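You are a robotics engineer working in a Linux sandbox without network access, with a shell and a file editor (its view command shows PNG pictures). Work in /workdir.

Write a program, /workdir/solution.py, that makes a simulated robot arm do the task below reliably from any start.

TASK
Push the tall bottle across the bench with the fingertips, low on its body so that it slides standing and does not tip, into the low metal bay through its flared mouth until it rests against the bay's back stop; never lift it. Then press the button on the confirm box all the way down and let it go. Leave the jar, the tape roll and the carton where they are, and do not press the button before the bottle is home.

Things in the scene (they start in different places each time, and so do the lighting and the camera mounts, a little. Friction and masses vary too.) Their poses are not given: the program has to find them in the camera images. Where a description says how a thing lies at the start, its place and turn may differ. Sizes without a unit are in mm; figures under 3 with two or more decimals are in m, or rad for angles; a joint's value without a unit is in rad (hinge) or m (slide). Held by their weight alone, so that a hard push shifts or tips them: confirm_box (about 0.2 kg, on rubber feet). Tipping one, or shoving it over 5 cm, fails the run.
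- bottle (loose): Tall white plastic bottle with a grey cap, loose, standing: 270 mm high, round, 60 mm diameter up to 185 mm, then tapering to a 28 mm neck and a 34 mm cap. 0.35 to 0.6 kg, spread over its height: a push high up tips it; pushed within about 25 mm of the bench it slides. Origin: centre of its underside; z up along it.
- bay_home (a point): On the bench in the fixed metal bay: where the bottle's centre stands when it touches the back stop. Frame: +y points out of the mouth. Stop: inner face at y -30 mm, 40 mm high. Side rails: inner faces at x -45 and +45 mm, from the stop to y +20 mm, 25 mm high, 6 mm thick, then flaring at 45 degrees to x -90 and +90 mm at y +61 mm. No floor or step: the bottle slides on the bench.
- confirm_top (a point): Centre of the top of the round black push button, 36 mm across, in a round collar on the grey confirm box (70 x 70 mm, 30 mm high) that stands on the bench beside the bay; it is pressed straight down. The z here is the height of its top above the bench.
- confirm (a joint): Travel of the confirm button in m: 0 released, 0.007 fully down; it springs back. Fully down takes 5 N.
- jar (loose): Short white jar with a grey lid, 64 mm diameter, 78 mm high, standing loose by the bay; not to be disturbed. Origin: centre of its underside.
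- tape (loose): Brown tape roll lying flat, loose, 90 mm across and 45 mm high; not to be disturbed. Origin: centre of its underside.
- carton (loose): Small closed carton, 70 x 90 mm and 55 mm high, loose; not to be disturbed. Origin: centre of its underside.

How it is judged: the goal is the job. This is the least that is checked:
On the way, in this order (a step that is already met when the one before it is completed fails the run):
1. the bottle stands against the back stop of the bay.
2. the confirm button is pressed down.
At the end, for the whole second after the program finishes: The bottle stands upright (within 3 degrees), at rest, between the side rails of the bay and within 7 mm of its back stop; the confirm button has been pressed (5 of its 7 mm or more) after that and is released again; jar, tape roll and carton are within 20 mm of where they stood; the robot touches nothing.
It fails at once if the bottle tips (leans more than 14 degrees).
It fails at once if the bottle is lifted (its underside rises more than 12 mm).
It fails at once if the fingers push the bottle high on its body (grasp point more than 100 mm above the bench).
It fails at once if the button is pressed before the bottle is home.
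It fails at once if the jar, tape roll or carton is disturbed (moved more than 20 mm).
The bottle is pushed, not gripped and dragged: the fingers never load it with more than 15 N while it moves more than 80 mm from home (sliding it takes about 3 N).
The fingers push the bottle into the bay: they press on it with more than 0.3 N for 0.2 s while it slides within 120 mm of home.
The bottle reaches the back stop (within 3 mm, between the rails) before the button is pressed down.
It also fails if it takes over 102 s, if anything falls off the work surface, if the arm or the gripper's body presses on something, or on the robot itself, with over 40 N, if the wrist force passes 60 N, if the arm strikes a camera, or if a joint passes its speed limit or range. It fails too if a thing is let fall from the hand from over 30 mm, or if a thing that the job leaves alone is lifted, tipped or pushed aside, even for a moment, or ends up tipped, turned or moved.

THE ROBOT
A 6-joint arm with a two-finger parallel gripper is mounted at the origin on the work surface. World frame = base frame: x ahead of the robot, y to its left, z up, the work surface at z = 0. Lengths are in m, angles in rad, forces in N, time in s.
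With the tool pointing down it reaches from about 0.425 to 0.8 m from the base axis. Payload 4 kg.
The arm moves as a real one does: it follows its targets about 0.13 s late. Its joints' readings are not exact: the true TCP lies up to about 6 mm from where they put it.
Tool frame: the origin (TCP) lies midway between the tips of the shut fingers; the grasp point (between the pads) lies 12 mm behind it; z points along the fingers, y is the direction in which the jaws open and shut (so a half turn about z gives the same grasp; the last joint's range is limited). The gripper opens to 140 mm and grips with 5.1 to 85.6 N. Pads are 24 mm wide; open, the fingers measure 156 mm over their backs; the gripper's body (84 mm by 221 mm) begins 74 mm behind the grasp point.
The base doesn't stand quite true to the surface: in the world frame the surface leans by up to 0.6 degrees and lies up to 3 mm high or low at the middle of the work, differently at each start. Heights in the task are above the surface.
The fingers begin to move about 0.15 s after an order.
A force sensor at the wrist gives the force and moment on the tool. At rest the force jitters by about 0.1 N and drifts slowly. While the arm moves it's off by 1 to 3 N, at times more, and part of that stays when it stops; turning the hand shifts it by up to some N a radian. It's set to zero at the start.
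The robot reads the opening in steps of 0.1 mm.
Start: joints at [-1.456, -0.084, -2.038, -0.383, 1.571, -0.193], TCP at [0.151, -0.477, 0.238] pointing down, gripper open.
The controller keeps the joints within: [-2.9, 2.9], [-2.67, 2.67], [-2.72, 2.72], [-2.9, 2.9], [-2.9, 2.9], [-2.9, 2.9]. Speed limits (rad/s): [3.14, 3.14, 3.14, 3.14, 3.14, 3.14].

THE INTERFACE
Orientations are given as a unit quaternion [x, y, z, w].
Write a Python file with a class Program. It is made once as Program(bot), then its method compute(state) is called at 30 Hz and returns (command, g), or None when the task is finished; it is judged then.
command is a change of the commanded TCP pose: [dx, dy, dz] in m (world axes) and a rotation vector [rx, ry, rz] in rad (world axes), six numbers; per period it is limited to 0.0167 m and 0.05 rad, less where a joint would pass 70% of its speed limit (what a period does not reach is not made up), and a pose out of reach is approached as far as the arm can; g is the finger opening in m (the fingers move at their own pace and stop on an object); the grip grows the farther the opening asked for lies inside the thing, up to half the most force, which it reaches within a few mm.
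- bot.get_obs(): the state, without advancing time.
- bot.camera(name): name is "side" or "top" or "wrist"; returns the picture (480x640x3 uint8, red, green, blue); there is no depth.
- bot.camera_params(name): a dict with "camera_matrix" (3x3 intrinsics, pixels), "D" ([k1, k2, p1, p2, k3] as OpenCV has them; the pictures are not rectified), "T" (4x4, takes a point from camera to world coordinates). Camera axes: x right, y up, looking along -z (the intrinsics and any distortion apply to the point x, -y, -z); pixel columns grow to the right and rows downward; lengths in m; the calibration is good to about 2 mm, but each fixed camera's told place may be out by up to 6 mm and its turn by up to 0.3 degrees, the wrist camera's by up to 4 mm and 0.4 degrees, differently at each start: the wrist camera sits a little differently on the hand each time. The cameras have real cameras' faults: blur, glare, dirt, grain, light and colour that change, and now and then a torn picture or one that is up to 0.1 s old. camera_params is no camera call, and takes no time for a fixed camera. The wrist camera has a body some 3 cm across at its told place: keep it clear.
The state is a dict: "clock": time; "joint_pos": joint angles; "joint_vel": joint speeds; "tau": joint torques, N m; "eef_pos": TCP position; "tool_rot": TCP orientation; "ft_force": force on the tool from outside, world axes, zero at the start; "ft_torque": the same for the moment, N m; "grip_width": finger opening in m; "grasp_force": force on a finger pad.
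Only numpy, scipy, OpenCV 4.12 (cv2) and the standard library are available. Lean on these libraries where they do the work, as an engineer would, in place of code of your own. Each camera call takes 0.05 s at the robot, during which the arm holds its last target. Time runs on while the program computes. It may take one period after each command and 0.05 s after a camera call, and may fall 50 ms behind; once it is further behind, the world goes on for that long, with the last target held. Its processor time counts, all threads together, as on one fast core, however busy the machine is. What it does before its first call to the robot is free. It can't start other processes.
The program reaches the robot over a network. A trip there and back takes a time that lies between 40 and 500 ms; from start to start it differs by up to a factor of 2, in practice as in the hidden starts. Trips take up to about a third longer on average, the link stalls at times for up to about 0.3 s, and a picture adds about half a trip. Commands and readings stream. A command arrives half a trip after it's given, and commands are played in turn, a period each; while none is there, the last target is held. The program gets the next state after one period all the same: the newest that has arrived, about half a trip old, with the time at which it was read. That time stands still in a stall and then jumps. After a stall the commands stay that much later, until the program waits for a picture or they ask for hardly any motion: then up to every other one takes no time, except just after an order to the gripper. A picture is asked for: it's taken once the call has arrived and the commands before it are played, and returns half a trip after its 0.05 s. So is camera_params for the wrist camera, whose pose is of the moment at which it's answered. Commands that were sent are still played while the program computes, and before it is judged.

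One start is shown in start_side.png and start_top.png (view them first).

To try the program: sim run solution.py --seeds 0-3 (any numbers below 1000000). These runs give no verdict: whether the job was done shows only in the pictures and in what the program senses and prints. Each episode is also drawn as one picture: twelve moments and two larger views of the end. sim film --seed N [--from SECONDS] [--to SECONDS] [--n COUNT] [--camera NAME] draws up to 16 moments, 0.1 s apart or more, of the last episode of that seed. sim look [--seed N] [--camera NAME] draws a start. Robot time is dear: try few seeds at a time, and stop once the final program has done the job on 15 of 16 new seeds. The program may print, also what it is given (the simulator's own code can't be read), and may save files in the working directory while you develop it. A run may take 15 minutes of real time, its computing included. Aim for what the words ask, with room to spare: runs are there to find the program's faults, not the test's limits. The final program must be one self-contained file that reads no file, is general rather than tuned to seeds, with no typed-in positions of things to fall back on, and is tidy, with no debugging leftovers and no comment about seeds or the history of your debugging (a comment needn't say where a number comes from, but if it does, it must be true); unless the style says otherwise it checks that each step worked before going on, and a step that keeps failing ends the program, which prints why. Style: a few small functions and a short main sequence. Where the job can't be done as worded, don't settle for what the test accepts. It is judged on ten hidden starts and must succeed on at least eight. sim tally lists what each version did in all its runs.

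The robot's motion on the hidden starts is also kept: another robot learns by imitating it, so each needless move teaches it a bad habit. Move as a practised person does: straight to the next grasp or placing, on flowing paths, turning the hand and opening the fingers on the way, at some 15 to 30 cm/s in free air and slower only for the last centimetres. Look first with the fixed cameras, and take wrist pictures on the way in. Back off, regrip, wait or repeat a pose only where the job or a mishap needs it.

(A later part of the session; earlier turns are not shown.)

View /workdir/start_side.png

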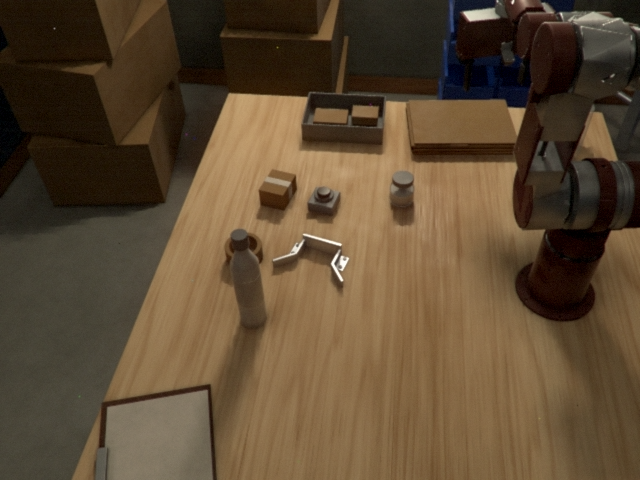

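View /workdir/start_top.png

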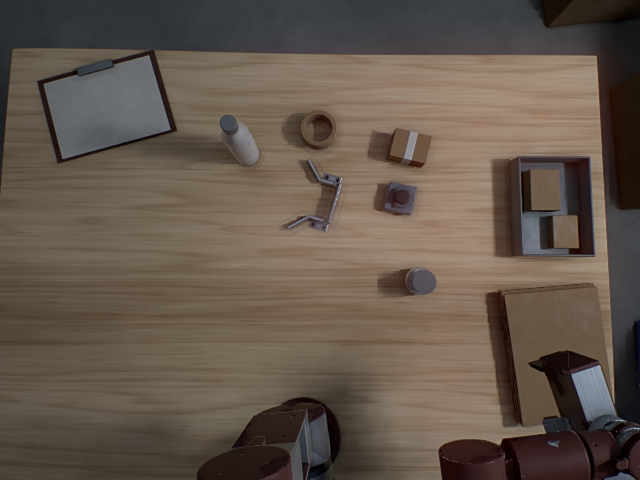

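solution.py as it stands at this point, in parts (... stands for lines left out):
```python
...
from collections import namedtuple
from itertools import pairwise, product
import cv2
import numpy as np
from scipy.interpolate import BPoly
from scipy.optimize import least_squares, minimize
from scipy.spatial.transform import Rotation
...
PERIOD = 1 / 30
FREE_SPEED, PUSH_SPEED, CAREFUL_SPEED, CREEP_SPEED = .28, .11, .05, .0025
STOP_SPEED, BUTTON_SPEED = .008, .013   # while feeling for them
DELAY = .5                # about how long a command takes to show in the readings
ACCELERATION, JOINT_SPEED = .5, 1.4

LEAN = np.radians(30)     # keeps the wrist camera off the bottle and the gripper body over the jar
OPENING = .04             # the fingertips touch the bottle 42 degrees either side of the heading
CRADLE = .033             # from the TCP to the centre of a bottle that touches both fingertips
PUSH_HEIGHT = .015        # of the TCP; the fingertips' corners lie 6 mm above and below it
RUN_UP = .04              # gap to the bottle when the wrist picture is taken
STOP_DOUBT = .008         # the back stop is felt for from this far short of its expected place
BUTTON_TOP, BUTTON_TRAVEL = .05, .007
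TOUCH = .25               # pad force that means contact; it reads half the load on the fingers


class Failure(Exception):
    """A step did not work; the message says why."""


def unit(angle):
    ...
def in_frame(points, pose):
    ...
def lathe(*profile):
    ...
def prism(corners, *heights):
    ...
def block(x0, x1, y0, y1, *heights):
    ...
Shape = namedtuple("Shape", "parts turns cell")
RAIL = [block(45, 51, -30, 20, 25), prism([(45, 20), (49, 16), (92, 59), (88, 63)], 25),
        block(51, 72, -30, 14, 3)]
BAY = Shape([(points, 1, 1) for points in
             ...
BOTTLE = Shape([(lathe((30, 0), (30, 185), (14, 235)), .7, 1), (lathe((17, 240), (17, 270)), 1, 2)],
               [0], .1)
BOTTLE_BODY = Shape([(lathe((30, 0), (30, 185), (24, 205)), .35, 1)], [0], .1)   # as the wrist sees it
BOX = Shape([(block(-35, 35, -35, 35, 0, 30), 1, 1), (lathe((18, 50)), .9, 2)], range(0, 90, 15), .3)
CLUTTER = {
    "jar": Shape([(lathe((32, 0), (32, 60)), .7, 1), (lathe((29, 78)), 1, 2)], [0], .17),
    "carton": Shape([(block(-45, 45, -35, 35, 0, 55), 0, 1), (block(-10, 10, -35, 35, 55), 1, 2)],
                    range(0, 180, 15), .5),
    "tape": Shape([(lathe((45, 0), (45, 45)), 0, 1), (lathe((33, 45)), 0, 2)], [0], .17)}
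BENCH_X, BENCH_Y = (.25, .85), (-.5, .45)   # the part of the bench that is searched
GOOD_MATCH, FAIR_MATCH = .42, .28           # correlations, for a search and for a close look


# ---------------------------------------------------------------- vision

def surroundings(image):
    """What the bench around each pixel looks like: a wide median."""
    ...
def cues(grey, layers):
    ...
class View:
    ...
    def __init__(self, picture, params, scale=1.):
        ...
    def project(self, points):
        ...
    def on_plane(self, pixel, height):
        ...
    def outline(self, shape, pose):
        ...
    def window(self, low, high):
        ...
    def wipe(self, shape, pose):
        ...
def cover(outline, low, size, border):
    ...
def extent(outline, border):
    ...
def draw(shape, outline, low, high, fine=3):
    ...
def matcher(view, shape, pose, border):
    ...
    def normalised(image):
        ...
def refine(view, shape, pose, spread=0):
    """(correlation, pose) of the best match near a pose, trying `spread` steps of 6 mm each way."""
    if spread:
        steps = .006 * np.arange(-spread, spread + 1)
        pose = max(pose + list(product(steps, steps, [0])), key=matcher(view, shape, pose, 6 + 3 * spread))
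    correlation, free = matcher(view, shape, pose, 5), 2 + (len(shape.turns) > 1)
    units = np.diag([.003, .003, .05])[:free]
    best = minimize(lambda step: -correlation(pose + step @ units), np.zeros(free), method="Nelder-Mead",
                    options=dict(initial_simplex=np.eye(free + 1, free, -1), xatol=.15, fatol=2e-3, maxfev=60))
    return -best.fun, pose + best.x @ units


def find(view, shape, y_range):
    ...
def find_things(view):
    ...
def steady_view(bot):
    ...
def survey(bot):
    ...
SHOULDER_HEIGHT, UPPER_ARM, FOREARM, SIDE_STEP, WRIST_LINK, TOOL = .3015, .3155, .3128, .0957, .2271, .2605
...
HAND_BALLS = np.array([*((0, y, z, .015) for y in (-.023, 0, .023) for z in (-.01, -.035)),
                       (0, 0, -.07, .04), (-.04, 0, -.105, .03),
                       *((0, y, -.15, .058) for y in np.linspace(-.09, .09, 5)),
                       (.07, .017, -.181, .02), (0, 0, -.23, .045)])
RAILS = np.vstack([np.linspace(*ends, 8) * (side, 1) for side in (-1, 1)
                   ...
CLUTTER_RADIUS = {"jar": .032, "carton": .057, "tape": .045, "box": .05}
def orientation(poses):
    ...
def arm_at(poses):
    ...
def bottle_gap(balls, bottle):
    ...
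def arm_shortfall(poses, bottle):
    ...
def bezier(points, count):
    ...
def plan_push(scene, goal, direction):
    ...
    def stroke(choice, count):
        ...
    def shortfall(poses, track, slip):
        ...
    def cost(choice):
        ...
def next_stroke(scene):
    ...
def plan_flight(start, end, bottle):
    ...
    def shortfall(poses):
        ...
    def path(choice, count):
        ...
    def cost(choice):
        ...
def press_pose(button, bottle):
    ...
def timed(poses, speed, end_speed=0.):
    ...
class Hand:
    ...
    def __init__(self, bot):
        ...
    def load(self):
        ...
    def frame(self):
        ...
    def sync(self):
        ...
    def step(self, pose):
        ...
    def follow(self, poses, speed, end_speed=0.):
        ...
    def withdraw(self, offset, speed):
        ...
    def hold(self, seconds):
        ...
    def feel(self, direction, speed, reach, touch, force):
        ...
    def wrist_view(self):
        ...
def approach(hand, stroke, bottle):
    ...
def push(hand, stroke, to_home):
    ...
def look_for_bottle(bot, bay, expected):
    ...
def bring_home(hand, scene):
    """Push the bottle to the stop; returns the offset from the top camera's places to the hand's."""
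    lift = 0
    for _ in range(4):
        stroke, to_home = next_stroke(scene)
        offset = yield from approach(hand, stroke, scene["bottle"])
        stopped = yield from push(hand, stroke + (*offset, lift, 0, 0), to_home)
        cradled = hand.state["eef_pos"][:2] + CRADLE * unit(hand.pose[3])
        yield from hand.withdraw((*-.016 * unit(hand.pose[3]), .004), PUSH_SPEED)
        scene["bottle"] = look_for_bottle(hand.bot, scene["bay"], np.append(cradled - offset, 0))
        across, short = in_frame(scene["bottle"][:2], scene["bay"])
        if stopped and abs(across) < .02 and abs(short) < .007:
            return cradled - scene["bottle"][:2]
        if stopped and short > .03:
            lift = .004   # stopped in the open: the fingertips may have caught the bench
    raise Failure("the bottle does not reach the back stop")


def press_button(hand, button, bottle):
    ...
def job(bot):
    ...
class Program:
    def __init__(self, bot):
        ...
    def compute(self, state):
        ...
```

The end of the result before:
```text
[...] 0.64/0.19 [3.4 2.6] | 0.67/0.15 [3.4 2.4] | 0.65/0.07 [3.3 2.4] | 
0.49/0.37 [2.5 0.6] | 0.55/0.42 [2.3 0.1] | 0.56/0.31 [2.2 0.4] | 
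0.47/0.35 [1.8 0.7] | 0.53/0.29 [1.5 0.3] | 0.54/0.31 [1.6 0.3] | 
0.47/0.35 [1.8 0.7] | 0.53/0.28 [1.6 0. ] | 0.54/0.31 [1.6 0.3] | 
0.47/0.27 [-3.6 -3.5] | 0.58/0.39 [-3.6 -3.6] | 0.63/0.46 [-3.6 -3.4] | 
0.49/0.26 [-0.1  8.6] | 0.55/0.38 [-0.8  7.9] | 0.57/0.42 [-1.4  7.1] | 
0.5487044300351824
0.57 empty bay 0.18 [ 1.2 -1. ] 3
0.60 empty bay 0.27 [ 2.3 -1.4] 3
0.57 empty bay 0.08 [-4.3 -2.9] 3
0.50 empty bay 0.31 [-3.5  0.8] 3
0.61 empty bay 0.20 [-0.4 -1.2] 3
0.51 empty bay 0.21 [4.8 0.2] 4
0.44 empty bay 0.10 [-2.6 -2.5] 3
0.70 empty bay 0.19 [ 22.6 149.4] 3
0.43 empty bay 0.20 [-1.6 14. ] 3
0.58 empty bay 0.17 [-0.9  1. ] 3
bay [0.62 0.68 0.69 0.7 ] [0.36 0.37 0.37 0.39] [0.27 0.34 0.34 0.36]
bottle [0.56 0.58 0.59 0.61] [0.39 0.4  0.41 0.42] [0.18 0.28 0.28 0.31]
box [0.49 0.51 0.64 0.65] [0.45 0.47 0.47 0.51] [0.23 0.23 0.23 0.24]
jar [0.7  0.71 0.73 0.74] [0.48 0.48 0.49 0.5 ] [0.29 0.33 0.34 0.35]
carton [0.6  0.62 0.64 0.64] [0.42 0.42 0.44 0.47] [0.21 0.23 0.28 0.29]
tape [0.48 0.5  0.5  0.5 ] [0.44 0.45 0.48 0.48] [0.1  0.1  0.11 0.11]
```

```bash
cd /workdir; sed -i 's/GOOD_MATCH, FAIR_MATCH = .42, .28 /GOOD_MATCH, FAIR_MATCH = .42, .35 /; s/and abs(short) < .007:/and -.02 < short < .007:/' solution.py; sed -i 's/-.018\*unit/-.014*unit/' tp.py; export OPENBLAS_NUM_THREADS=1; (python3 tp.py > o1 & python3 tp.py 1 > o2 & python3 tp.py 2 > o3& python3 tp.py 4 > o4; wait); cat o1 o2 o3 o4 | grep -c home0;  cat o1 o2 o3 o4 | grep FAIL; head -5 o1
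python3 dbg.py; for k in 20 150; do (cat dbg_run.py; tail -7 inj$k.py) > t.py; mv t.py inj$k.py; done; sim run inj20.py --seeds 119 > o1 & sim run inj150.py --seeds 122 > o2; wait; cat o1 o2
```

View /workdir/m.png

```text
6
0 home1 slip -0 3 -3 len 1.01 fly 4.4s z0.36 q3 1.82-2.14 q6 1.86 cpu 0.17 0.41 | lean 0 fly 3.1s z0.33 cpu 0.37
1 home1 slip 1 5 -5 len 1.04 fly 4.6s z0.38 q3 1.50-2.14 q6 1.78 cpu 0.11 0.20 | lean 0 fly 3.4s z0.36 cpu 0.26
2 home1 slip 0 1 -1 len 1.00 fly 4.2s z0.37 q3 1.92-2.12 q6 1.65 cpu 0.07 0.22 | lean 0 fly 3.2s z0.33 cpu 0.30
3 home1 slip -12 12 5 len 1.04 fly 4.7s z0.35 q3 0.65-2.28 q6 2.43 cpu 0.13 0.23 | lean 0 fly 3.5s z0.36 cpu 0.18
4 home1 slip 1 5 -5 len 1.03 fly 4.9s z0.36 q3 1.79-2.15 q6 1.90 cpu 0.10 0.23 | lean 0 fly 3.2s z0.34 cpu 0.28
seed 119: ran (29.31 s, 0.66 s of it while the program computed)
  peaks (forces smoothed over 0.04 s; joint_speed as a share of its limit): {'wrist_N': 13.5, 'joint_speed': 0.38}
  printed:
    bottle [450.  197.9] in bay [-189.9  252. ] bay [ 576.4  -91.2 -233.5] home True ['bay', 'bottle', 'box', 'carton', 'jar', 'tape']
      refine 0.57 [-3.2 -7. ]
    approach 0.0-6.2 [-3.2 -7. ]
    push 6.2-11.4 False
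      refine 0.44 [-1.3 -2.5]
    bottle [577.  -76.7] in bay [-2.8 14.3] bay [ 576.4  -91.2 -233.5] home True ['bay', 'bottle', 'box', 'carton', 'jar', 'tape']
      refine 0.45 [-2.2 -1.8]
    approach 12.2-14.1 [-2.2 -1.8]
      feel 16.0-19.5 went 15.0 cmd 19.9 z 14.7 thr 4.0 ret 0.0
    push 14.1-19.5 True
      refine 0.43 [-0.7  3.9]
    bring_home 0.0-19.9 [-1.6 -5.7]
      final in bay [-4.6 -3.3]
      feel 24.1-27.0 went 19.8 cmd 21.1 z 40.2 thr 3.2 ret 7.6
    press_button 19.9-27.6 None
    data/run_1799217882469_21345.pkl
seed 119 drawn, picture: /workdir/pics/film_37_119.png
1 run
seed 122: ran (29.01 s, 0.82 s of it while the program computed)
  peaks (forces smoothed over 0.04 s; joint_speed as a share of its limit): {'wrist_N': 16.6, 'joint_speed': 0.28}
  printed:
    bottle [666.9 253.7] in bay [ 82.6 427. ] bay [ 504.9 -150.  -190.4] home True ['bay', 'bottle', 'box', 'carton', 'jar', 'tape']
      refine 0.67 [2.9 2.1]
    approach 0.0-6.9 [2.9 2.1]
    push 6.9-11.7 False
      refine 0.68 [ 0.2 -0.5]
    bottle [555.2  -7. ] in bay [ 22.3 150. ] bay [ 504.9 -150.  -190.4] home True ['bay', 'bottle', 'box', 'carton', 'jar', 'tape']
      refine 0.52 [1.6 0.2]
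    approach 12.6-13.8 [1.6 0.2]
      feel 17.3-19.3 went 9.2 cmd 13.4 z 15.2 thr 3.2 ret 0.0
    push 13.8-19.3 True
      refine 0.46 [-0.6  0. ]
    bring_home 0.0-19.8 [2.3 0.2]
      final in bay [-0.8  0.1]
      feel 23.8-26.7 went 16.6 cmd 18.4 z 43.4 thr 3.2 ret 7.7
    press_button 19.8-27.3 None
    data/run_1799217882534_21342.pkl
seed 122 drawn, picture: /workdir/pics/film_36_122.png
1 run
```

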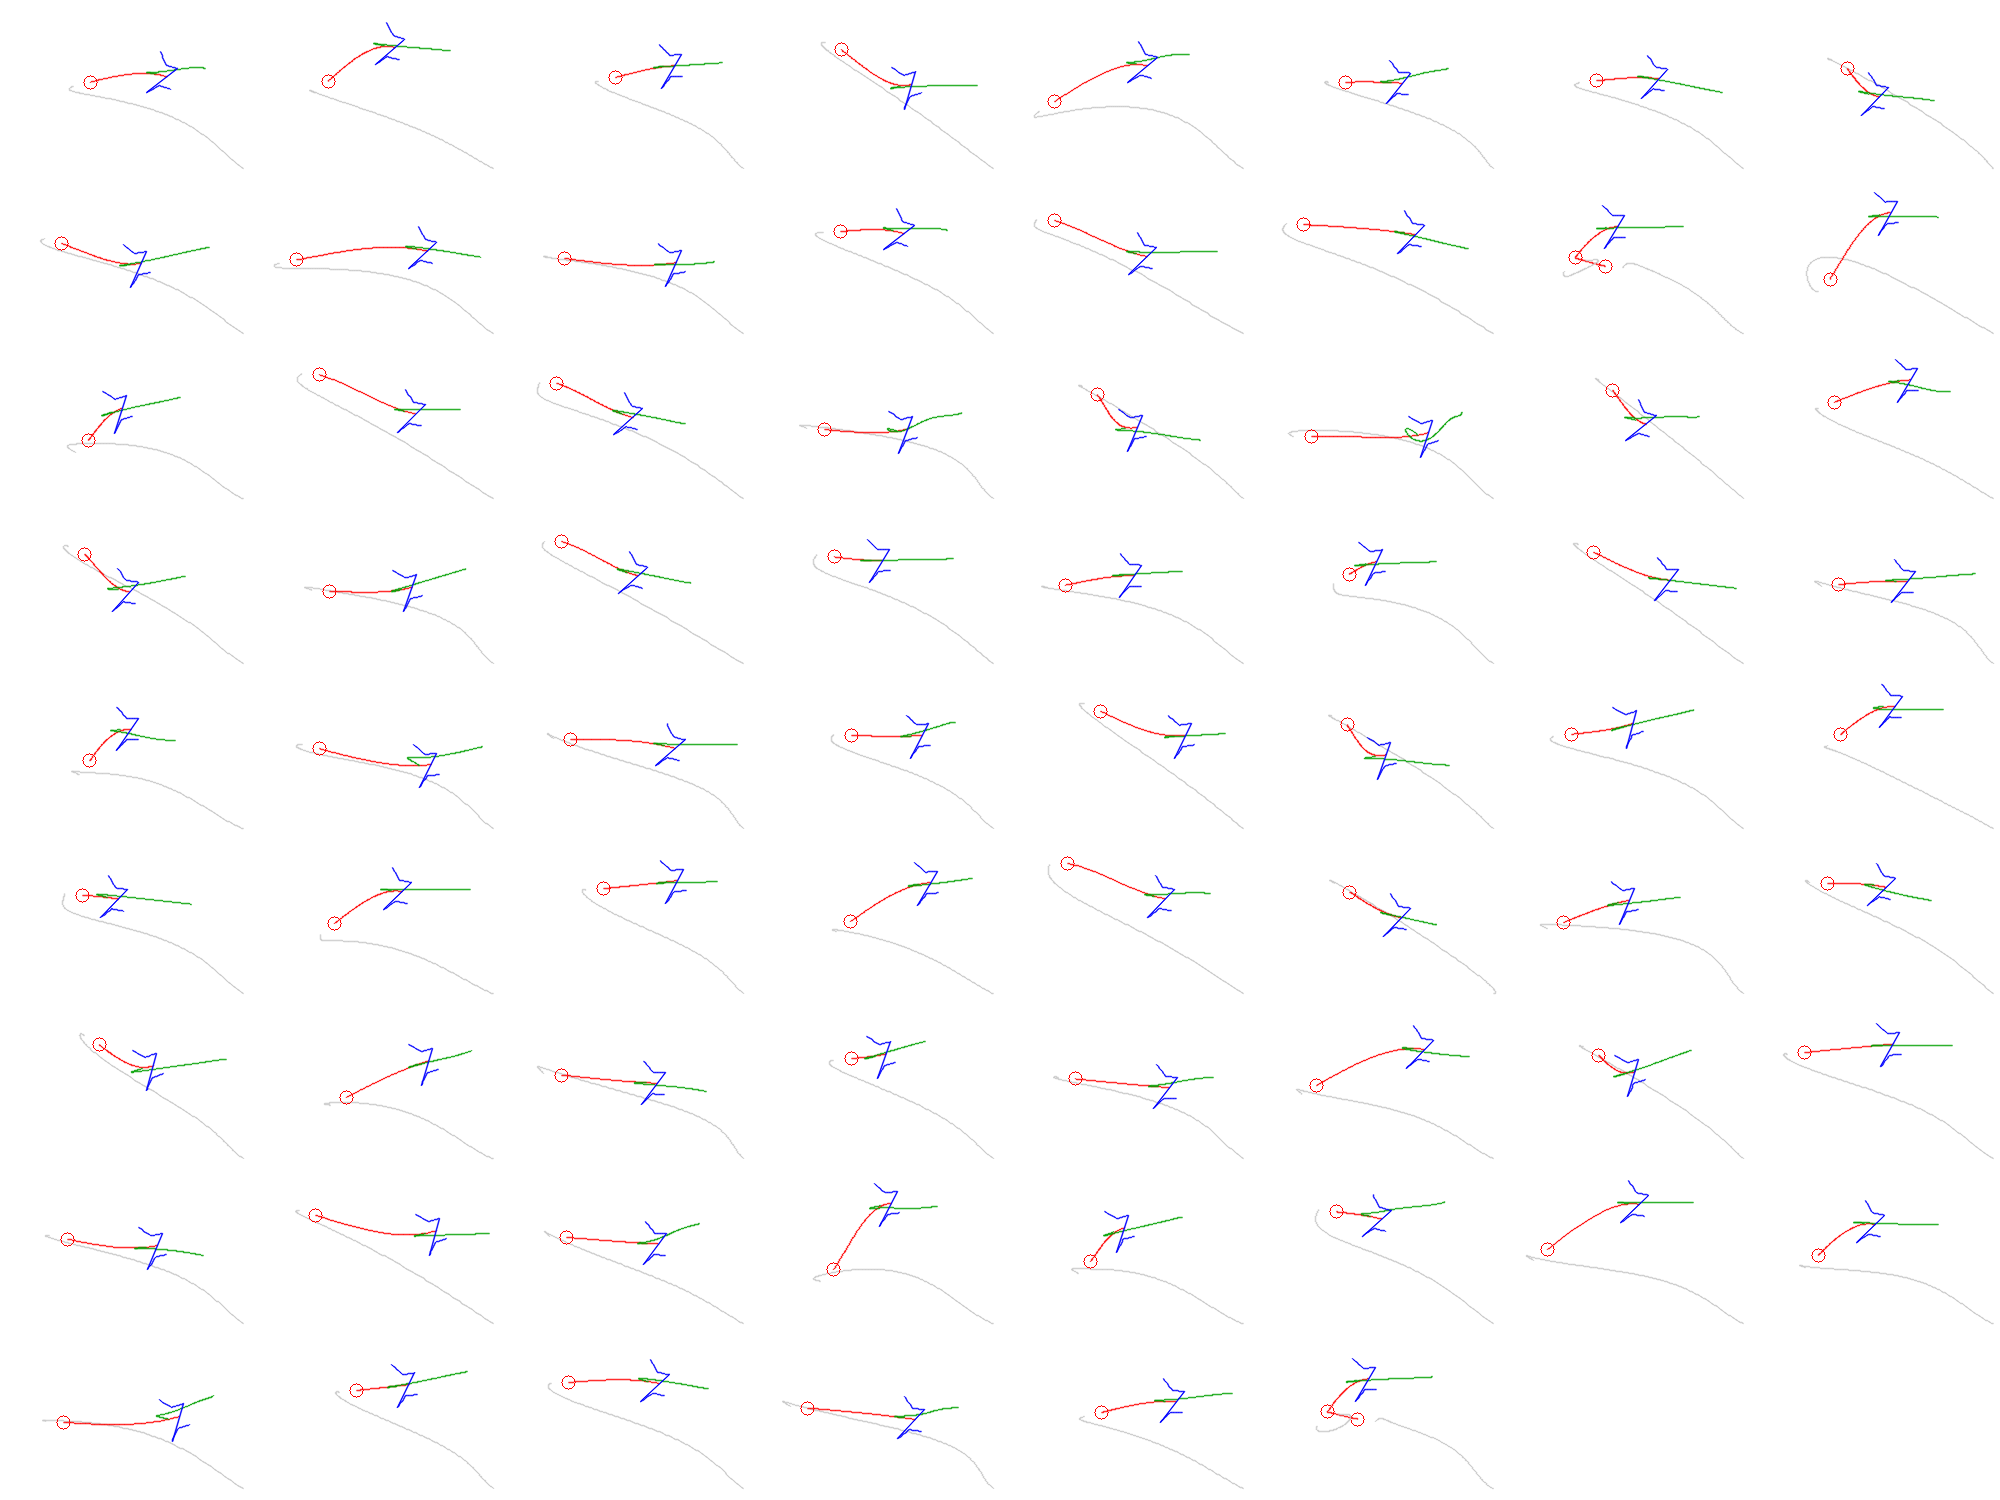

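```bash
cd /workdir; cat > tc.py <<'E'
from solution import *
import pickle
G=[]
for sc in pickle.load(open('R2.pkl','rb')):
    st,home=next_stroke(sc)
    if not home: continue
    def gap(p,b):
        hand=p[:,None,:3]+HAND_BALLS[:,:3]@orientation(p).as_matrix().transpose(0,2,1)
        far=np.linalg.norm(p[:,:3]-p[0,:3],axis=1)>.06; far&=np.linalg.norm(p[:,:3]-p[-1,:3],axis=1)>.06
        g=bottle_gap(list(zip(hand.swapaxes(0,1),HAND_BALLS[:,3])),b); return g.min(),g[:,far].min(),bottle_gap(arm_at(p)[2],b).min()
    f1=plan_flight(np.array([.151,-.472,.233,-1.263,0]),st[0]+(0,0,.012,0,0),sc['bottle'][:2])
    f2=plan_flight(st[-1]+(*-.015*unit(st[-1,3]),.004,0,0),press_pose(sc['box'][:2],sc['bay'][:2]),sc['bay'][:2])
    G.append(gap(f1,sc['bottle'][:2])+gap(f2,sc['bay'][:2]))
print((np.min(G,0)*1000).round())
E
python3 tc.py; sed -n '225,600p' solution.py; awk 'length>110{print FNR": "length}' solution.py
```

```text
[33. 37. 34.  8. 33. 36.]
    if score < GOOD_MATCH:
        return {}
    view.wipe(BAY, bay)
    jobs = {name: (shape, (BENCH_Y[0], bay[1] + .24)) for name, shape in {"box": BOX, **CLUTTER}.items()}
    jobs["bottle"] = BOTTLE, (bay[1], BENCH_Y[1])
    found, pending = {"bay": bay}, {name: find(view, *job) for name, job in jobs.items()}
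    while pending:
        best = max(pending, key=lambda name: pending[name][0])
        score, pose = pending.pop(best)
        if score < GOOD_MATCH:
            break
        found[best] = pose
        view.wipe(jobs[best][0], pose)
        for name, (_, other) in pending.items():
            if np.linalg.norm(other[:2] - pose[:2]) < .065:
                pending[name] = find(view, *jobs[name])
    return found


def steady_view(bot):
    """A top view from two pictures, with a third to outvote one that is torn."""
    pictures = [bot.camera("top").astype(np.float32) for _ in range(2)]
    first, second = (cv2.GaussianBlur(picture[..., 1] / picture.mean(), (0, 0), 1.5) for picture in pictures)
    if np.count_nonzero(np.abs(first - second) > .2) > 30:
        pictures.append(bot.camera("top"))
    return View(np.median(pictures, axis=0), bot.camera_params("top"))


def survey(bot):
    for _ in range(3):
        scene = find_things(steady_view(bot))
        missing = [name for name in ("bay", "bottle", "box") if name not in scene]
        if not missing:
            return scene
    raise Failure(f"cannot see the {' or the '.join(missing)}")


# ---------------------------------------------------------------- the arm and its room to move

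SHOULDER_HEIGHT, UPPER_ARM, FOREARM, SIDE_STEP, WRIST_LINK, TOOL = .3015, .3155, .3128, .0957, .2271, .2605
# Balls (x, y, z, radius) in the tool frame round the fingers, body, bracket, camera and wrist.
HAND_BALLS = np.array([*((0, y, z, .015) for y in (-.023, 0, .023) for z in (-.01, -.035)),
                       (0, 0, -.07, .04), (-.04, 0, -.105, .03),
                       *((0, y, -.15, .058) for y in np.linspace(-.09, .09, 5)),
                       (.07, .017, -.181, .02), (0, 0, -.23, .045)])
RAILS = np.vstack([np.linspace(*ends, 8) * (side, 1) for side in (-1, 1)
                   for ends in pairwise([(.045, -.03), (.045, .02), (.09, .061)])])
CLUTTER_RADIUS = {"jar": .032, "carton": .057, "tape": .045, "box": .05}


def orientation(poses):
    heading, lean = np.asarray(poses)[..., 3:].T
    return Rotation.from_euler("ZYX", np.stack([heading, -lean, 0 * lean + np.pi], axis=-1))


def arm_at(poses):
    """Joint angles, shoulder-to-wrist offsets (out, up), and balls round the wrist links."""
    tool_x, _, tool_z = orientation(poses).as_matrix().transpose(2, 0, 1)
    fifth = poses[:, :3] - TOOL * tool_z
    base = np.arctan2(fifth[:, 1], fifth[:, 0]) - np.arcsin(SIDE_STEP / np.hypot(*fifth[:, :2].T).clip(.1))
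    side = np.c_[unit(base + np.pi / 2), 0 * base]
    link = np.cross(tool_z, side)
    link /= np.linalg.norm(link, axis=1, keepdims=True)
    fourth = fifth - WRIST_LINK * link
    out, up = (fourth[:, :2] * unit(base)).sum(axis=1), fourth[:, 2] - SHOULDER_HEIGHT
    elbow = -2 * np.arccos((np.hypot(out, up) / (UPPER_ARM + FOREARM)).clip(0, 1))
    shoulder = np.arctan2(out, up) + elbow / 2
    joints = np.c_[base, shoulder, elbow, np.arccos(link[:, 2]) - shoulder + elbow,
                   np.arccos((tool_z * side).sum(axis=1)),
                   np.arctan2((tool_x * np.cross(tool_z, link)).sum(axis=1), (tool_x * link).sum(axis=1))]
    balls = [(fifth - along * link, .043) for along in np.arange(0, .21, .04)]
    balls += [(fourth - across * side, .052) for across in np.linspace(0, .11, 4)]
    return joints, (out, up), balls


def bottle_gap(balls, bottle):
    """Room between each ball and the bottle; negative inside it."""
    centres, radii = np.array([centre for centre, _ in balls]), np.array([[radius] for _, radius in balls])
    beside = np.linalg.norm(centres[..., :2] - bottle, axis=-1) - np.reshape([.03, .018], (2, 1, 1))
    above = centres[..., 2] - np.reshape([.215, .27], (2, 1, 1))   # the body, and the neck and cap
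    gaps = np.hypot(beside.clip(0), above.clip(0)) + np.maximum(beside, above).clip(None, 0)
    return gaps.min(axis=0) - radii


def arm_shortfall(poses, bottle):
    """By how much (m) the arm lacks room: stretched, folded, near its base, wound up, near the bottle."""
    joints, (out, up), balls = arm_at(poses)
    span = np.hypot(out, up)
    return np.r_[span - .595, .19 - span, .16 - out, .1 * (np.abs(joints[:, 5]) - 2.5),
                 .025 - bottle_gap(balls, bottle).ravel()].clip(0)


def bezier(points, count):
    return BPoly(np.asarray(points)[:, None], [0, 1])(np.linspace(0, 1, count))


def plan_push(scene, goal, direction):
    """(hand poses, worst shortfall) of a stroke that brings the bottle to a goal along a direction."""
    start = scene["bottle"][:2]
    length = np.linalg.norm(goal - start)
    others = [(scene[name][:2], radius) for name, radius in CLUTTER_RADIUS.items() if name in scene]

    def stroke(choice, count):
        track = bezier([start, start + length * choice[:2],
                        goal - length * abs(choice[2]) * unit(direction), goal], count)
        heading = direction + bezier(choice[3:], count)
        tcp = track - CRADLE * unit(heading)
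        poses = np.c_[tcp, np.full(count, PUSH_HEIGHT), heading, np.full(count, LEAN)]
        run_up = np.linspace(poses[0] - (*RUN_UP * unit(heading[0]), 0, 0, 0), poses[0], count // 8, False)
        step = np.gradient(track, axis=0, edge_order=2) @ (1, 1j)
        return np.vstack([run_up, poses]), track, step, np.angle(step * np.exp(-1j * heading))

    def shortfall(poses, track, slip):
        low = np.vstack([track, poses[:, :2]])
        to_rails = np.linalg.norm(in_frame(low, scene["bay"])[:, None] - RAILS, axis=-1).min(axis=1)
        rail_room = min(.043, to_rails[0]) - to_rails
        bottle = np.vstack([np.tile(start, (len(poses) - len(track), 1)), track])
        return np.concatenate([arm_shortfall(poses, bottle), rail_room, .1 * (np.abs(slip) - .43),
                               *(radius + .05 - np.linalg.norm(low - centre, axis=1) for centre, radius in others)
                               ]).clip(0)

    def cost(choice):
        poses, track, step, slip = stroke(choice, 24)
        return np.r_[400 * shortfall(poses, track, slip), slip, 2 * slip[-1], 3 * np.diff(poses[:, 3]),
                     100 * np.abs(np.diff(step)) / length]

    entry = goal - .45 * length * unit(direction)
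    lead = (entry - start) / 2 / length
    swing = np.angle(lead @ (1, 1j) * np.exp(-1j * direction))
    best = least_squares(cost, np.r_[lead, .45, swing * np.linspace(1, 0, 4)], ftol=.003, max_nfev=30).x
    poses, track, _, slip = stroke(best, 96)
    return poses, shortfall(poses, track, slip).max()


def next_stroke(scene):
    """(hand poses, whether it ends at home). A bottle that cannot be pushed in from where it
    stands is first pushed out before the mouth."""
    bay, bottle = scene["bay"], scene["bottle"][:2]
    across, short = in_frame(bottle, bay)
    inside = abs(across) < .02 and short < .04   # then it goes straight in from where it is
    poses, lack = plan_push(scene, bay[:2] + inside * across * unit(bay[2]), bay[2] - np.pi / 2)
    if lack < .006:
        return poses, True
    outward = bay[2] + np.pi / 2 + .3 * np.sign(across)
    poses, lack = plan_push(scene, bottle + .13 * unit(outward), outward)
    if lack < .006:
        return poses, False
    raise Failure("the arm has no room to push the bottle from where it stands")


def plan_flight(start, end, bottle):
    """Hand poses on a short, smooth path through the air that keeps clear of the bottle."""
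    def shortfall(poses):
        hand = poses[:, None, :3] + HAND_BALLS[:, :3] @ orientation(poses).as_matrix().transpose(0, 2, 1)
        from_ends = np.linalg.norm(poses[:, None, :3] - (start[:3], end[:3]), axis=-1)
        room = (.01 + .4 * from_ends.min(axis=1)).clip(0, .04)
        gaps = bottle_gap(list(zip(hand.swapaxes(0, 1), HAND_BALLS[:, 3])), bottle)
        aside = np.linalg.norm(poses[:, None, :2] - (start[:2], end[:2]), axis=-1)
        floor = ((start[2], end[2]) + np.array([1.5, 2.5]) * (aside - (.02, 0)).clip(0)).min(axis=1).clip(0, .14)
        return np.r_[arm_shortfall(poses, bottle), (room - gaps).ravel(), floor - poses[:, 2]].clip(0)

    def path(choice, count):
        return bezier([start, *(straight + np.insert(choice.reshape(4, 4), 3, 0, axis=1)), end], count)

    def cost(choice):
        poses = path(choice, 40)
        moves = np.diff(poses * (1, 1, 1, .2, .2), axis=0)
        astray = (poses[:, :2] - start[:2]) @ unit(np.arctan2(*(end - start)[1::-1]) + np.pi / 2)
        return np.r_[100 * shortfall(poses), 10 * moves.ravel(), 60 * np.diff(moves, axis=0).ravel(), 1.5 * astray]

    straight = np.linspace(start, end, 6)[1:-1]
    arch = np.zeros((4, 4))   # changes to x, y, z and lean of the inner control points
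    arch[:, 2] = (.35, .5, .5, .35) - straight[:, 2]
    arch[:, :2] = np.outer([-.4, -.4, .4, .4], (end - start)[:2])
    direct = shortfall(path(0 * arch, 40)).max() < .02
    poses = path(least_squares(cost, arch.ravel() * (not direct), ftol=.01, max_nfev=25).x, 160)
    if shortfall(poses).max() > .018:
        raise Failure("found no clear way past the bottle")
    return poses


def press_pose(button, bottle):
    """Hand pose just over the button, leaning away from the bottle no more than the arm needs."""
    heading = np.arctan2(*(button - bottle)[::-1])
    poses = np.array([(*button, BUTTON_TOP - BUTTON_TRAVEL, heading, -lean) for lean in np.arange(0, .45, .05)])
    pose = min(poses, key=lambda pose: arm_shortfall(pose[None], bottle).max())
    return pose + (0, 0, BUTTON_TRAVEL + .01, 0, 0)


def timed(poses, speed, end_speed=0.):
    """The poses resampled at the control rate, within the speed, joint and acceleration limits."""
    moves = np.diff(poses[:, :3], axis=0)
    length = np.linalg.norm(moves, axis=1) + 1e-9
    joint_move = np.abs(np.diff(arm_at(poses)[0], axis=0)).max(axis=1) + 1e-9
    bend = np.linalg.norm(np.diff(moves / length[:, None], axis=0), axis=1) / length[1:] + 1e-9
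    limit = np.minimum(np.broadcast_to(speed, len(poses))[1:-1], (JOINT_SPEED * length / joint_move)[1:])
    limit = np.r_[0, np.minimum(limit, np.sqrt(2 * ACCELERATION / bend)), end_speed]
    along = np.r_[0, np.cumsum(length)]
    pace = np.sqrt((limit ** 2 + 2 * ACCELERATION * np.abs(along[:, None] - along)).min(axis=1))
    clock = np.r_[0, np.cumsum(2 * length / (pace[1:] + pace[:-1]))]
    ticks = np.linspace(0, clock[-1], int(clock[-1] / PERIOD) + 2)[1:]
    return np.column_stack([np.interp(ticks, clock, column) for column in poses.T])


# ---------------------------------------------------------------- moving

class Hand:
    """The commanded pose. Its moves are generators that yield one command a period."""

    def __init__(self, bot):
        self.bot, self.opening = bot, OPENING
        camera = bot.camera_params("wrist")
        self.sync()
        self.wrist_camera = {**camera, "T": np.linalg.inv(self.frame()) @ camera["T"]}

    @property
    def load(self):
        return self.state["grasp_force"]

    def frame(self):
        frame = np.eye(4)
        frame[:3, :3], frame[:3, 3] = self.rotation.as_matrix(), self.pose[:3]
        return frame

    def sync(self):
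        """Take the pose of the resting arm as the commanded one."""
        self.state = self.bot.get_obs()
        self.rotation = Rotation.from_quat(self.state["tool_rot"])
        heading, pitch, _ = self.rotation.as_euler("ZYX")
        self.pose = np.r_[self.state["eef_pos"], heading, -pitch]

    def step(self, pose):
        rotation = orientation(pose)
        command = np.r_[pose[:3] - self.pose[:3], (rotation * self.rotation.inv()).as_rotvec()]
        self.pose, self.rotation = pose, rotation
        self.state = yield command, self.opening

    def follow(self, poses, speed, end_speed=0.):
        for pose in timed(poses, speed, end_speed):
            yield from self.step(pose)

    def withdraw(self, offset, speed):
        """Move straight to an offset from where the hand was last seen to be."""
        end = np.r_[self.state["eef_pos"] + offset, self.pose[3:]]
        yield from self.follow(np.linspace(self.pose, end, 30), speed)

    def hold(self, seconds):
        for _ in range(round(seconds / PERIOD)):
            yield from self.step(self.pose)

    def feel(self, direction, speed, reach, touch, force):
        """Advance until the pads bear `force`; returns the distance moved since they last bore
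        under `touch`, or None if nothing is met within reach. The readings come late, so the
        command only creeps once it is a delay's travel beyond the last place known to be free."""
        start = free = self.pose[:3] @ direction
        while self.load < force:
            if self.load < touch:
                free = self.state["eef_pos"] @ direction
            ahead = self.pose[:3] @ direction
            if ahead > start + reach:
                return None
            step = np.clip(free + speed * DELAY - ahead, CREEP_SPEED * PERIOD, speed * PERIOD)
            yield from self.step(self.pose + (*step * direction, 0, 0))
        return self.state["eef_pos"] @ direction - free

    def wrist_view(self):
        picture = self.bot.camera("wrist")
        self.sync()
        return View(picture, {**self.wrist_camera, "T": self.frame() @ self.wrist_camera["T"]}, 1 / 3)


# ---------------------------------------------------------------- the steps of the job

def approach(hand, stroke, bottle):
    """Fly to the start of a stroke; returns where the hand sees the bottle less where it was expected."""
    yield from hand.follow(plan_flight(hand.pose, stroke[0] + (0, 0, .012, 0, 0), bottle[:2]), FREE_SPEED)
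    yield from hand.hold(.15)
    for _ in range(2):
        score, seen = refine(hand.wrist_view(), BOTTLE_BODY, bottle, spread=3)
        if score > FAIR_MATCH and np.linalg.norm(seen - bottle) < .025:
            return (seen - bottle)[:2]
    print("the wrist picture is unclear; going by the top camera and by touch")
    return np.zeros(2)


def push(hand, stroke, to_home):
    """Slide the bottle along a stroke; returns whether it came up against something firm."""
    moves = np.diff(stroke[:, :3], axis=0)
    along = np.r_[0, np.cumsum(np.linalg.norm(moves, axis=1))]
    left = along[-1] - along
    poses = stroke + np.outer((1 - along / (.8 * RUN_UP)).clip(0) ** 2, hand.pose - stroke[0])
    speed = np.minimum(np.interp(along - RUN_UP, [.005, .04], [CAREFUL_SPEED, PUSH_SPEED]),
                       np.interp(left, [STOP_DOUBT, .02, .08], [STOP_SPEED, CAREFUL_SPEED, PUSH_SPEED]))
    planned, loads = left >= STOP_DOUBT, []
    for pose in timed(poses[planned], speed[planned], STOP_SPEED):
        yield from hand.step(pose)
        if hand.load > 6:
            return True
        if np.linalg.norm(hand.state["eef_pos"] - poses[0, :3]) > RUN_UP + .015:
            loads.append(hand.load)
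        if len(loads) > 15 and max(loads[-15:]) < .1:   # the bottle has left the fingers
            return False
    if not to_home:
        return False
    firm, direction = np.median(loads or [1.5]) + 2.5, moves[-1] / np.linalg.norm(moves[-1])
    return (yield from hand.feel(direction, STOP_SPEED, 3 * STOP_DOUBT, firm, firm)) is not None


def look_for_bottle(bot, bay, expected):
    """The bottle's pose in the top view; where it is expected if the arm hides it."""
    view = View(bot.camera("top"), bot.camera_params("top"))
    score, pose = refine(view, BOTTLE, expected, spread=2)
    if score > FAIR_MATCH:
        return pose
    score, pose = find(view, BOTTLE, (bay[1] - .03, BENCH_Y[1]))
    return pose if score > .6 else expected


def bring_home(hand, scene):
    """Push the bottle to the stop; returns the offset from the top camera's places to the hand's."""
    lift = 0
    for _ in range(4):
        stroke, to_home = next_stroke(scene)
        offset = yield from approach(hand, stroke, scene["bottle"])
        stopped = yield from push(hand, stroke + (*offset, lift, 0, 0), to_home)
        cradled = hand.state["eef_pos"][:2] + CRADLE * unit(hand.pose[3])
        yield from hand.withdraw((*-.016 * unit(hand.pose[3]), .004), PUSH_SPEED)
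        scene["bottle"] = look_for_bottle(hand.bot, scene["bay"], np.append(cradled - offset, 0))
        across, short = in_frame(scene["bottle"][:2], scene["bay"])
        if stopped and abs(across) < .02 and -.02 < short < .007:
            return cradled - scene["bottle"][:2]
        if stopped and short > .03:
            lift = .004   # stopped in the open: the fingertips may have caught the bench
    raise Failure("the bottle does not reach the back stop")


def press_button(hand, button, bottle):
    hand.opening = 0.
    poses = plan_flight(hand.pose, press_pose(button, bottle), bottle)
    yield from hand.follow(poses, FREE_SPEED, BUTTON_SPEED)
    travel = yield from hand.feel(np.array([0, 0, -1.]), BUTTON_SPEED, .032, TOUCH, 3.2)
    yield from hand.withdraw((0, 0, .05), FREE_SPEED)
    if travel is None or travel < .005:
        raise Failure("the button did not go down")


def job(bot):
    scene = survey(bot)
    hand = Hand(bot)
    offset = yield from bring_home(hand, scene)
    yield from press_button(hand, scene["box"][:2] + offset, scene["bottle"][:2] + offset)


class Program:
    def __init__(self, bot):
        self.steps, self.started = job(bot), False

    def compute(self, state):
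        try:
            command = self.steps.send(state if self.started else None)
        except StopIteration:
            return None
        except Failure as failure:
            print("stopped:", failure)
            return None
        self.started = True
        return command
196: 111
343: 114
383: 113
393: 115
409: 112
```

```bash
cd /workdir; python3 - <<'E'
import pickle,glob,numpy as np
for f in sorted(glob.glob('data/run_*')):
    log,_=pickle.load(open(f,'rb')); pad=np.array([l[0]['grasp_force'] for l in log]); P=np.array([l[0]['eef_pos'] for l in log])
    low=P[:,2]<.025; k=np.argmax(pad*low)
    if pad[k]<3: continue
    d=np.linalg.norm(P[:k,:2]-P[k,:2],axis=1); m=low[:k]&(pad[:k]>.2)
    print(f[-9:],'median %.2f'%np.median(pad[:k][m&(d>.02)]),'max while >2mm short %.2f'%pad[:k][m&(d>.002)].max(),'peak %.1f'%pad[k])
E
```

```text
11978.pkl median 0.73 max while >2mm short 1.02 peak 6.1
11977.pkl median 0.75 max while >2mm short 1.74 peak 8.8
13818.pkl median 0.88 max while >2mm short 1.50 peak 11.4
13820.pkl median 0.46 max while >2mm short 0.72 peak 6.6
13823.pkl median 0.80 max while >2mm short 0.94 peak 5.7
13819.pkl median 0.88 max while >2mm short 1.64 peak 5.3
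17594.pkl median 0.63 max while >2mm short 1.30 peak 9.9
17587.pkl median 0.87 max while >2mm short 2.28 peak 5.5
21345.pkl median 0.76 max while >2mm short 1.11 peak 4.7
21342.pkl median 0.89 max while >2mm short 1.67 peak 6.0
```

```bash
cd /workdir; python3 - <<'E'
s=open('solution.py').read()
def rep(a,b):
    global s
    assert s.count(a)==1,a
    s=s.replace(a,b)
rep('''    firm, direction = np.median(loads or [1.5]) + 2.5, moves[-1] / np.linalg.norm(moves[-1])
''','''    firm = min(3 * np.median(loads or [1]) + 2, BLOCKED)   # well over what sliding takes
    direction = moves[-1] / np.linalg.norm(moves[-1])
''')
rep("if hand.load > 6:","if hand.load > BLOCKED:")
rep("TOUCH, 3.2)","TOUCH, PRESSED)")
rep("TOUCH = .25               # pad force that means contact; it reads half the load on the fingers",
    "TOUCH, PRESSED, BLOCKED = .25, 3.2, 6.   # pad forces; a pad reads about half the load on the fingers")
rep('''        return np.concatenate([arm_shortfall(poses, bottle), rail_room, .1 * (np.abs(slip) - .43),
                               *(radius + .05 - np.linalg.norm(low - centre, axis=1) for centre, radius in others)
                               ]).clip(0)
''','''        crowding = [radius + .05 - np.linalg.norm(low - centre, axis=1) for centre, radius in others]
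        slipping = .1 * (np.abs(slip) - MOST_SLIP)
        return np.concatenate([arm_shortfall(poses, bottle), rail_room, slipping, *crowding]).clip(0)
''')
rep("CRADLE = .033 ","MOST_SLIP = .43           # angle allowed between the heading and the bottle's travel\nCRADLE = .033 ")
rep('''    def stroke(choice, count):
''','''    def stroke(choice, count):
        """choice holds the inner control points of the bottle's track (3) and four headings."""
''')
rep('''        floor = ((start[2], end[2]) + np.array([1.5, 2.5]) * (aside - (.02, 0)).clip(0)).min(axis=1).clip(0, .14)
''','''        ramps = (start[2], end[2]) + (aside - (.02, 0)).clip(0) * (1.5, 2.5)
        floor = ramps.min(axis=1).clip(0, .14)   # steeply up from each end to above the clutter
''')
rep('''        return np.r_[100 * shortfall(poses), 10 * moves.ravel(), 60 * np.diff(moves, axis=0).ravel(), 1.5 * astray]
''','''        bends = np.diff(moves, axis=0)
        return np.r_[100 * shortfall(poses), 10 * moves.ravel(), 60 * bends.ravel(), 1.5 * astray]
''')
rep('''    poses = np.array([(*button, BUTTON_TOP - BUTTON_TRAVEL, heading, -lean) for lean in np.arange(0, .45, .05)])
''','''    bottom = BUTTON_TOP - BUTTON_TRAVEL
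    poses = np.array([(*button, bottom, heading, -lean) for lean in np.arange(0, .45, .05)])
''')
rep('''    best = minimize(lambda step: -correlation(pose + step @ units), np.zeros(free), method="Nelder-Mead",
                    options=dict(initial_simplex=np.eye(free + 1, free, -1), xatol=.15, fatol=2e-3, maxfev=60))
''','''    options = dict(initial_simplex=np.eye(free + 1, free, -1), xatol=.15, fatol=2e-3, maxfev=60)
    best = minimize(lambda step: -correlation(pose + step @ units), np.zeros(free),
                    method="Nelder-Mead", options=options)
''')
rep('''            return cradled - scene["bottle"][:2]
''','''            print(f"bottle home: {1000 * short:+.1f} mm from the stop, {1000 * across:+.1f} mm off centre")
            return cradled - scene["bottle"][:2]
''')
rep('''        raise Failure("the button did not go down")
''','''        raise Failure("the button did not go down")
    print(f"button pressed {1000 * travel:.1f} mm and let go")
''')
open('solution.py','w').write(s)
E
python3 -m pyflakes solution.py 2>&1 | head; sed -n 1,48p solution.py; wc -l solution.py; sim run solution.py --seeds 1000-1007
```

```text
"""Push a tall bottle into its bay with the fingertips, then press the confirm button.

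The top camera finds the things by matching their drawn shapes, and one wrist picture on the
way in ties that to the hand. The hand leans back from the bottle and cradles its foot between
the half-open fingertips, along a curve planned to clear the rails, the clutter and the arm's
limits. The back stop and the button are found by touch.

A hand pose is (x, y, z, heading, lean): the fingers point down, leaning towards the heading.
A thing's pose is (x, y, turn).
"""
from collections import namedtuple
from itertools import pairwise, product

import cv2
import numpy as np
from scipy.interpolate import BPoly
from scipy.optimize import least_squares, minimize
from scipy.spatial.transform import Rotation

cv2.setNumThreads(1)

PERIOD = 1 / 30
FREE_SPEED, PUSH_SPEED, CAREFUL_SPEED, CREEP_SPEED = .28, .11, .05, .0025
STOP_SPEED, BUTTON_SPEED = .008, .013   # while feeling for them
DELAY = .5                # about how long a command takes to show in the readings
ACCELERATION, JOINT_SPEED = .5, 1.4

LEAN = np.radians(30)     # keeps the wrist camera off the bottle and the gripper body over the jar
OPENING = .04             # the fingertips touch the bottle 42 degrees either side of the heading
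MOST_SLIP = .43           # angle allowed between the heading and the bottle's travel
CRADLE = .033             # from the TCP to the centre of a bottle that touches both fingertips
PUSH_HEIGHT = .015        # of the TCP; the fingertips' corners lie 6 mm above and below it
RUN_UP = .04              # gap to the bottle when the wrist picture is taken
STOP_DOUBT = .008         # the back stop is felt for from this far short of its expected place
BUTTON_TOP, BUTTON_TRAVEL = .05, .007
TOUCH, PRESSED, BLOCKED = .25, 3.2, 6.   # pad forces; a pad reads about half the load on the fingers


class Failure(Exception):
    """A step did not work; the message says why."""


def unit(angle):
    return np.stack([np.cos(angle), np.sin(angle)], axis=-1)


def in_frame(points, pose):
    """Points on the bench in the frame of a thing."""
600 solution.py
seed 1000: ran (23.17 s, 0.59 s of it while the program computed)
  peaks (forces smoothed over 0.04 s; joint_speed as a share of its limit): {'wrist_N': 26.24, 'joint_speed': 0.42}
  printed:
    bottle home: +0.0 mm from the stop, -0.3 mm off centre
    button pressed 7.4 mm and let go
seed 1001: ran (23.85 s, 0.52 s of it while the program computed)
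  peaks (forces smoothed over 0.04 s; joint_speed as a share of its limit): {'wrist_N': 28.66, 'joint_speed': 0.45}
  printed:
    bottle home: -4.0 mm from the stop, -1.4 mm off centre
    button pressed 7.6 mm and let go
seed 1002: ran (21.27 s, 0.57 s of it while the program computed)
  peaks (forces smoothed over 0.04 s; joint_speed as a share of its limit): {'wrist_N': 18.46, 'joint_speed': 0.4}
  printed:
    bottle home: +1.0 mm from the stop, +0.1 mm off centre
    button pressed 7.2 mm and let go
seed 1003: ran (22.27 s, 0.78 s of it while the program computed)
  peaks (forces smoothed over 0.04 s; joint_speed as a share of its limit): {'wrist_N': 24.98, 'joint_speed': 0.43}
  printed:
    bottle home: -1.6 mm from the stop, -0.2 mm off centre
    button pressed 7.2 mm and let go
seed 1004: ran (20.78 s, 0.64 s of it while the program computed)
  peaks (forces smoothed over 0.04 s; joint_speed as a share of its limit): {'wrist_N': 17.09, 'joint_speed': 0.27}
  printed:
    bottle home: -3.0 mm from the stop, +3.8 mm off centre
    button pressed 7.2 mm and let go
seed 1005: ran (22.47 s, 0.6 s of it while the program computed)
  peaks (forces smoothed over 0.04 s; joint_speed as a share of its limit): {'wrist_N': 18.94, 'joint_speed': 0.37}
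  printed:
    bottle home: -1.5 mm from the stop, -2.8 mm off centre
    button pressed 7.5 mm and let go
seed 1006: ran (22.13 s, 0.46 s of it while the program computed)
  peaks (forces smoothed over 0.04 s; joint_speed as a share of its limit): {'wrist_N': 13.59, 'joint_speed': 0.29}
  printed:
    bottle home: -3.0 mm from the stop, +4.3 mm off centre
    button pressed 7.2 mm and let go
seed 1007: ran (28.46 s, 0.97 s of it while the program computed)
  peaks (forces smoothed over 0.04 s; joint_speed as a share of its limit): {'wrist_N': 13.6, 'joint_speed': 0.45}
  printed:
    bottle home: +0.3 mm from the stop, +9.0 mm off centre
    button pressed 7.1 mm and let go
seed 1000 drawn, picture: /workdir/pics/film_45_1000.png
seed 1001 drawn, picture: /workdir/pics/film_45_1001.png
seed 1002 drawn, picture: /workdir/pics/film_45_1002.png
seed 1003 drawn, picture: /workdir/pics/film_45_1003.png
seed 1004 drawn, picture: /workdir/pics/film_45_1004.png
seed 1005 drawn, picture: /workdir/pics/film_45_1005.png
seed 1006 drawn, picture: /workdir/pics/film_45_1006.png
seed 1007 drawn, picture: /workdir/pics/film_45_1007.png
8 run
```

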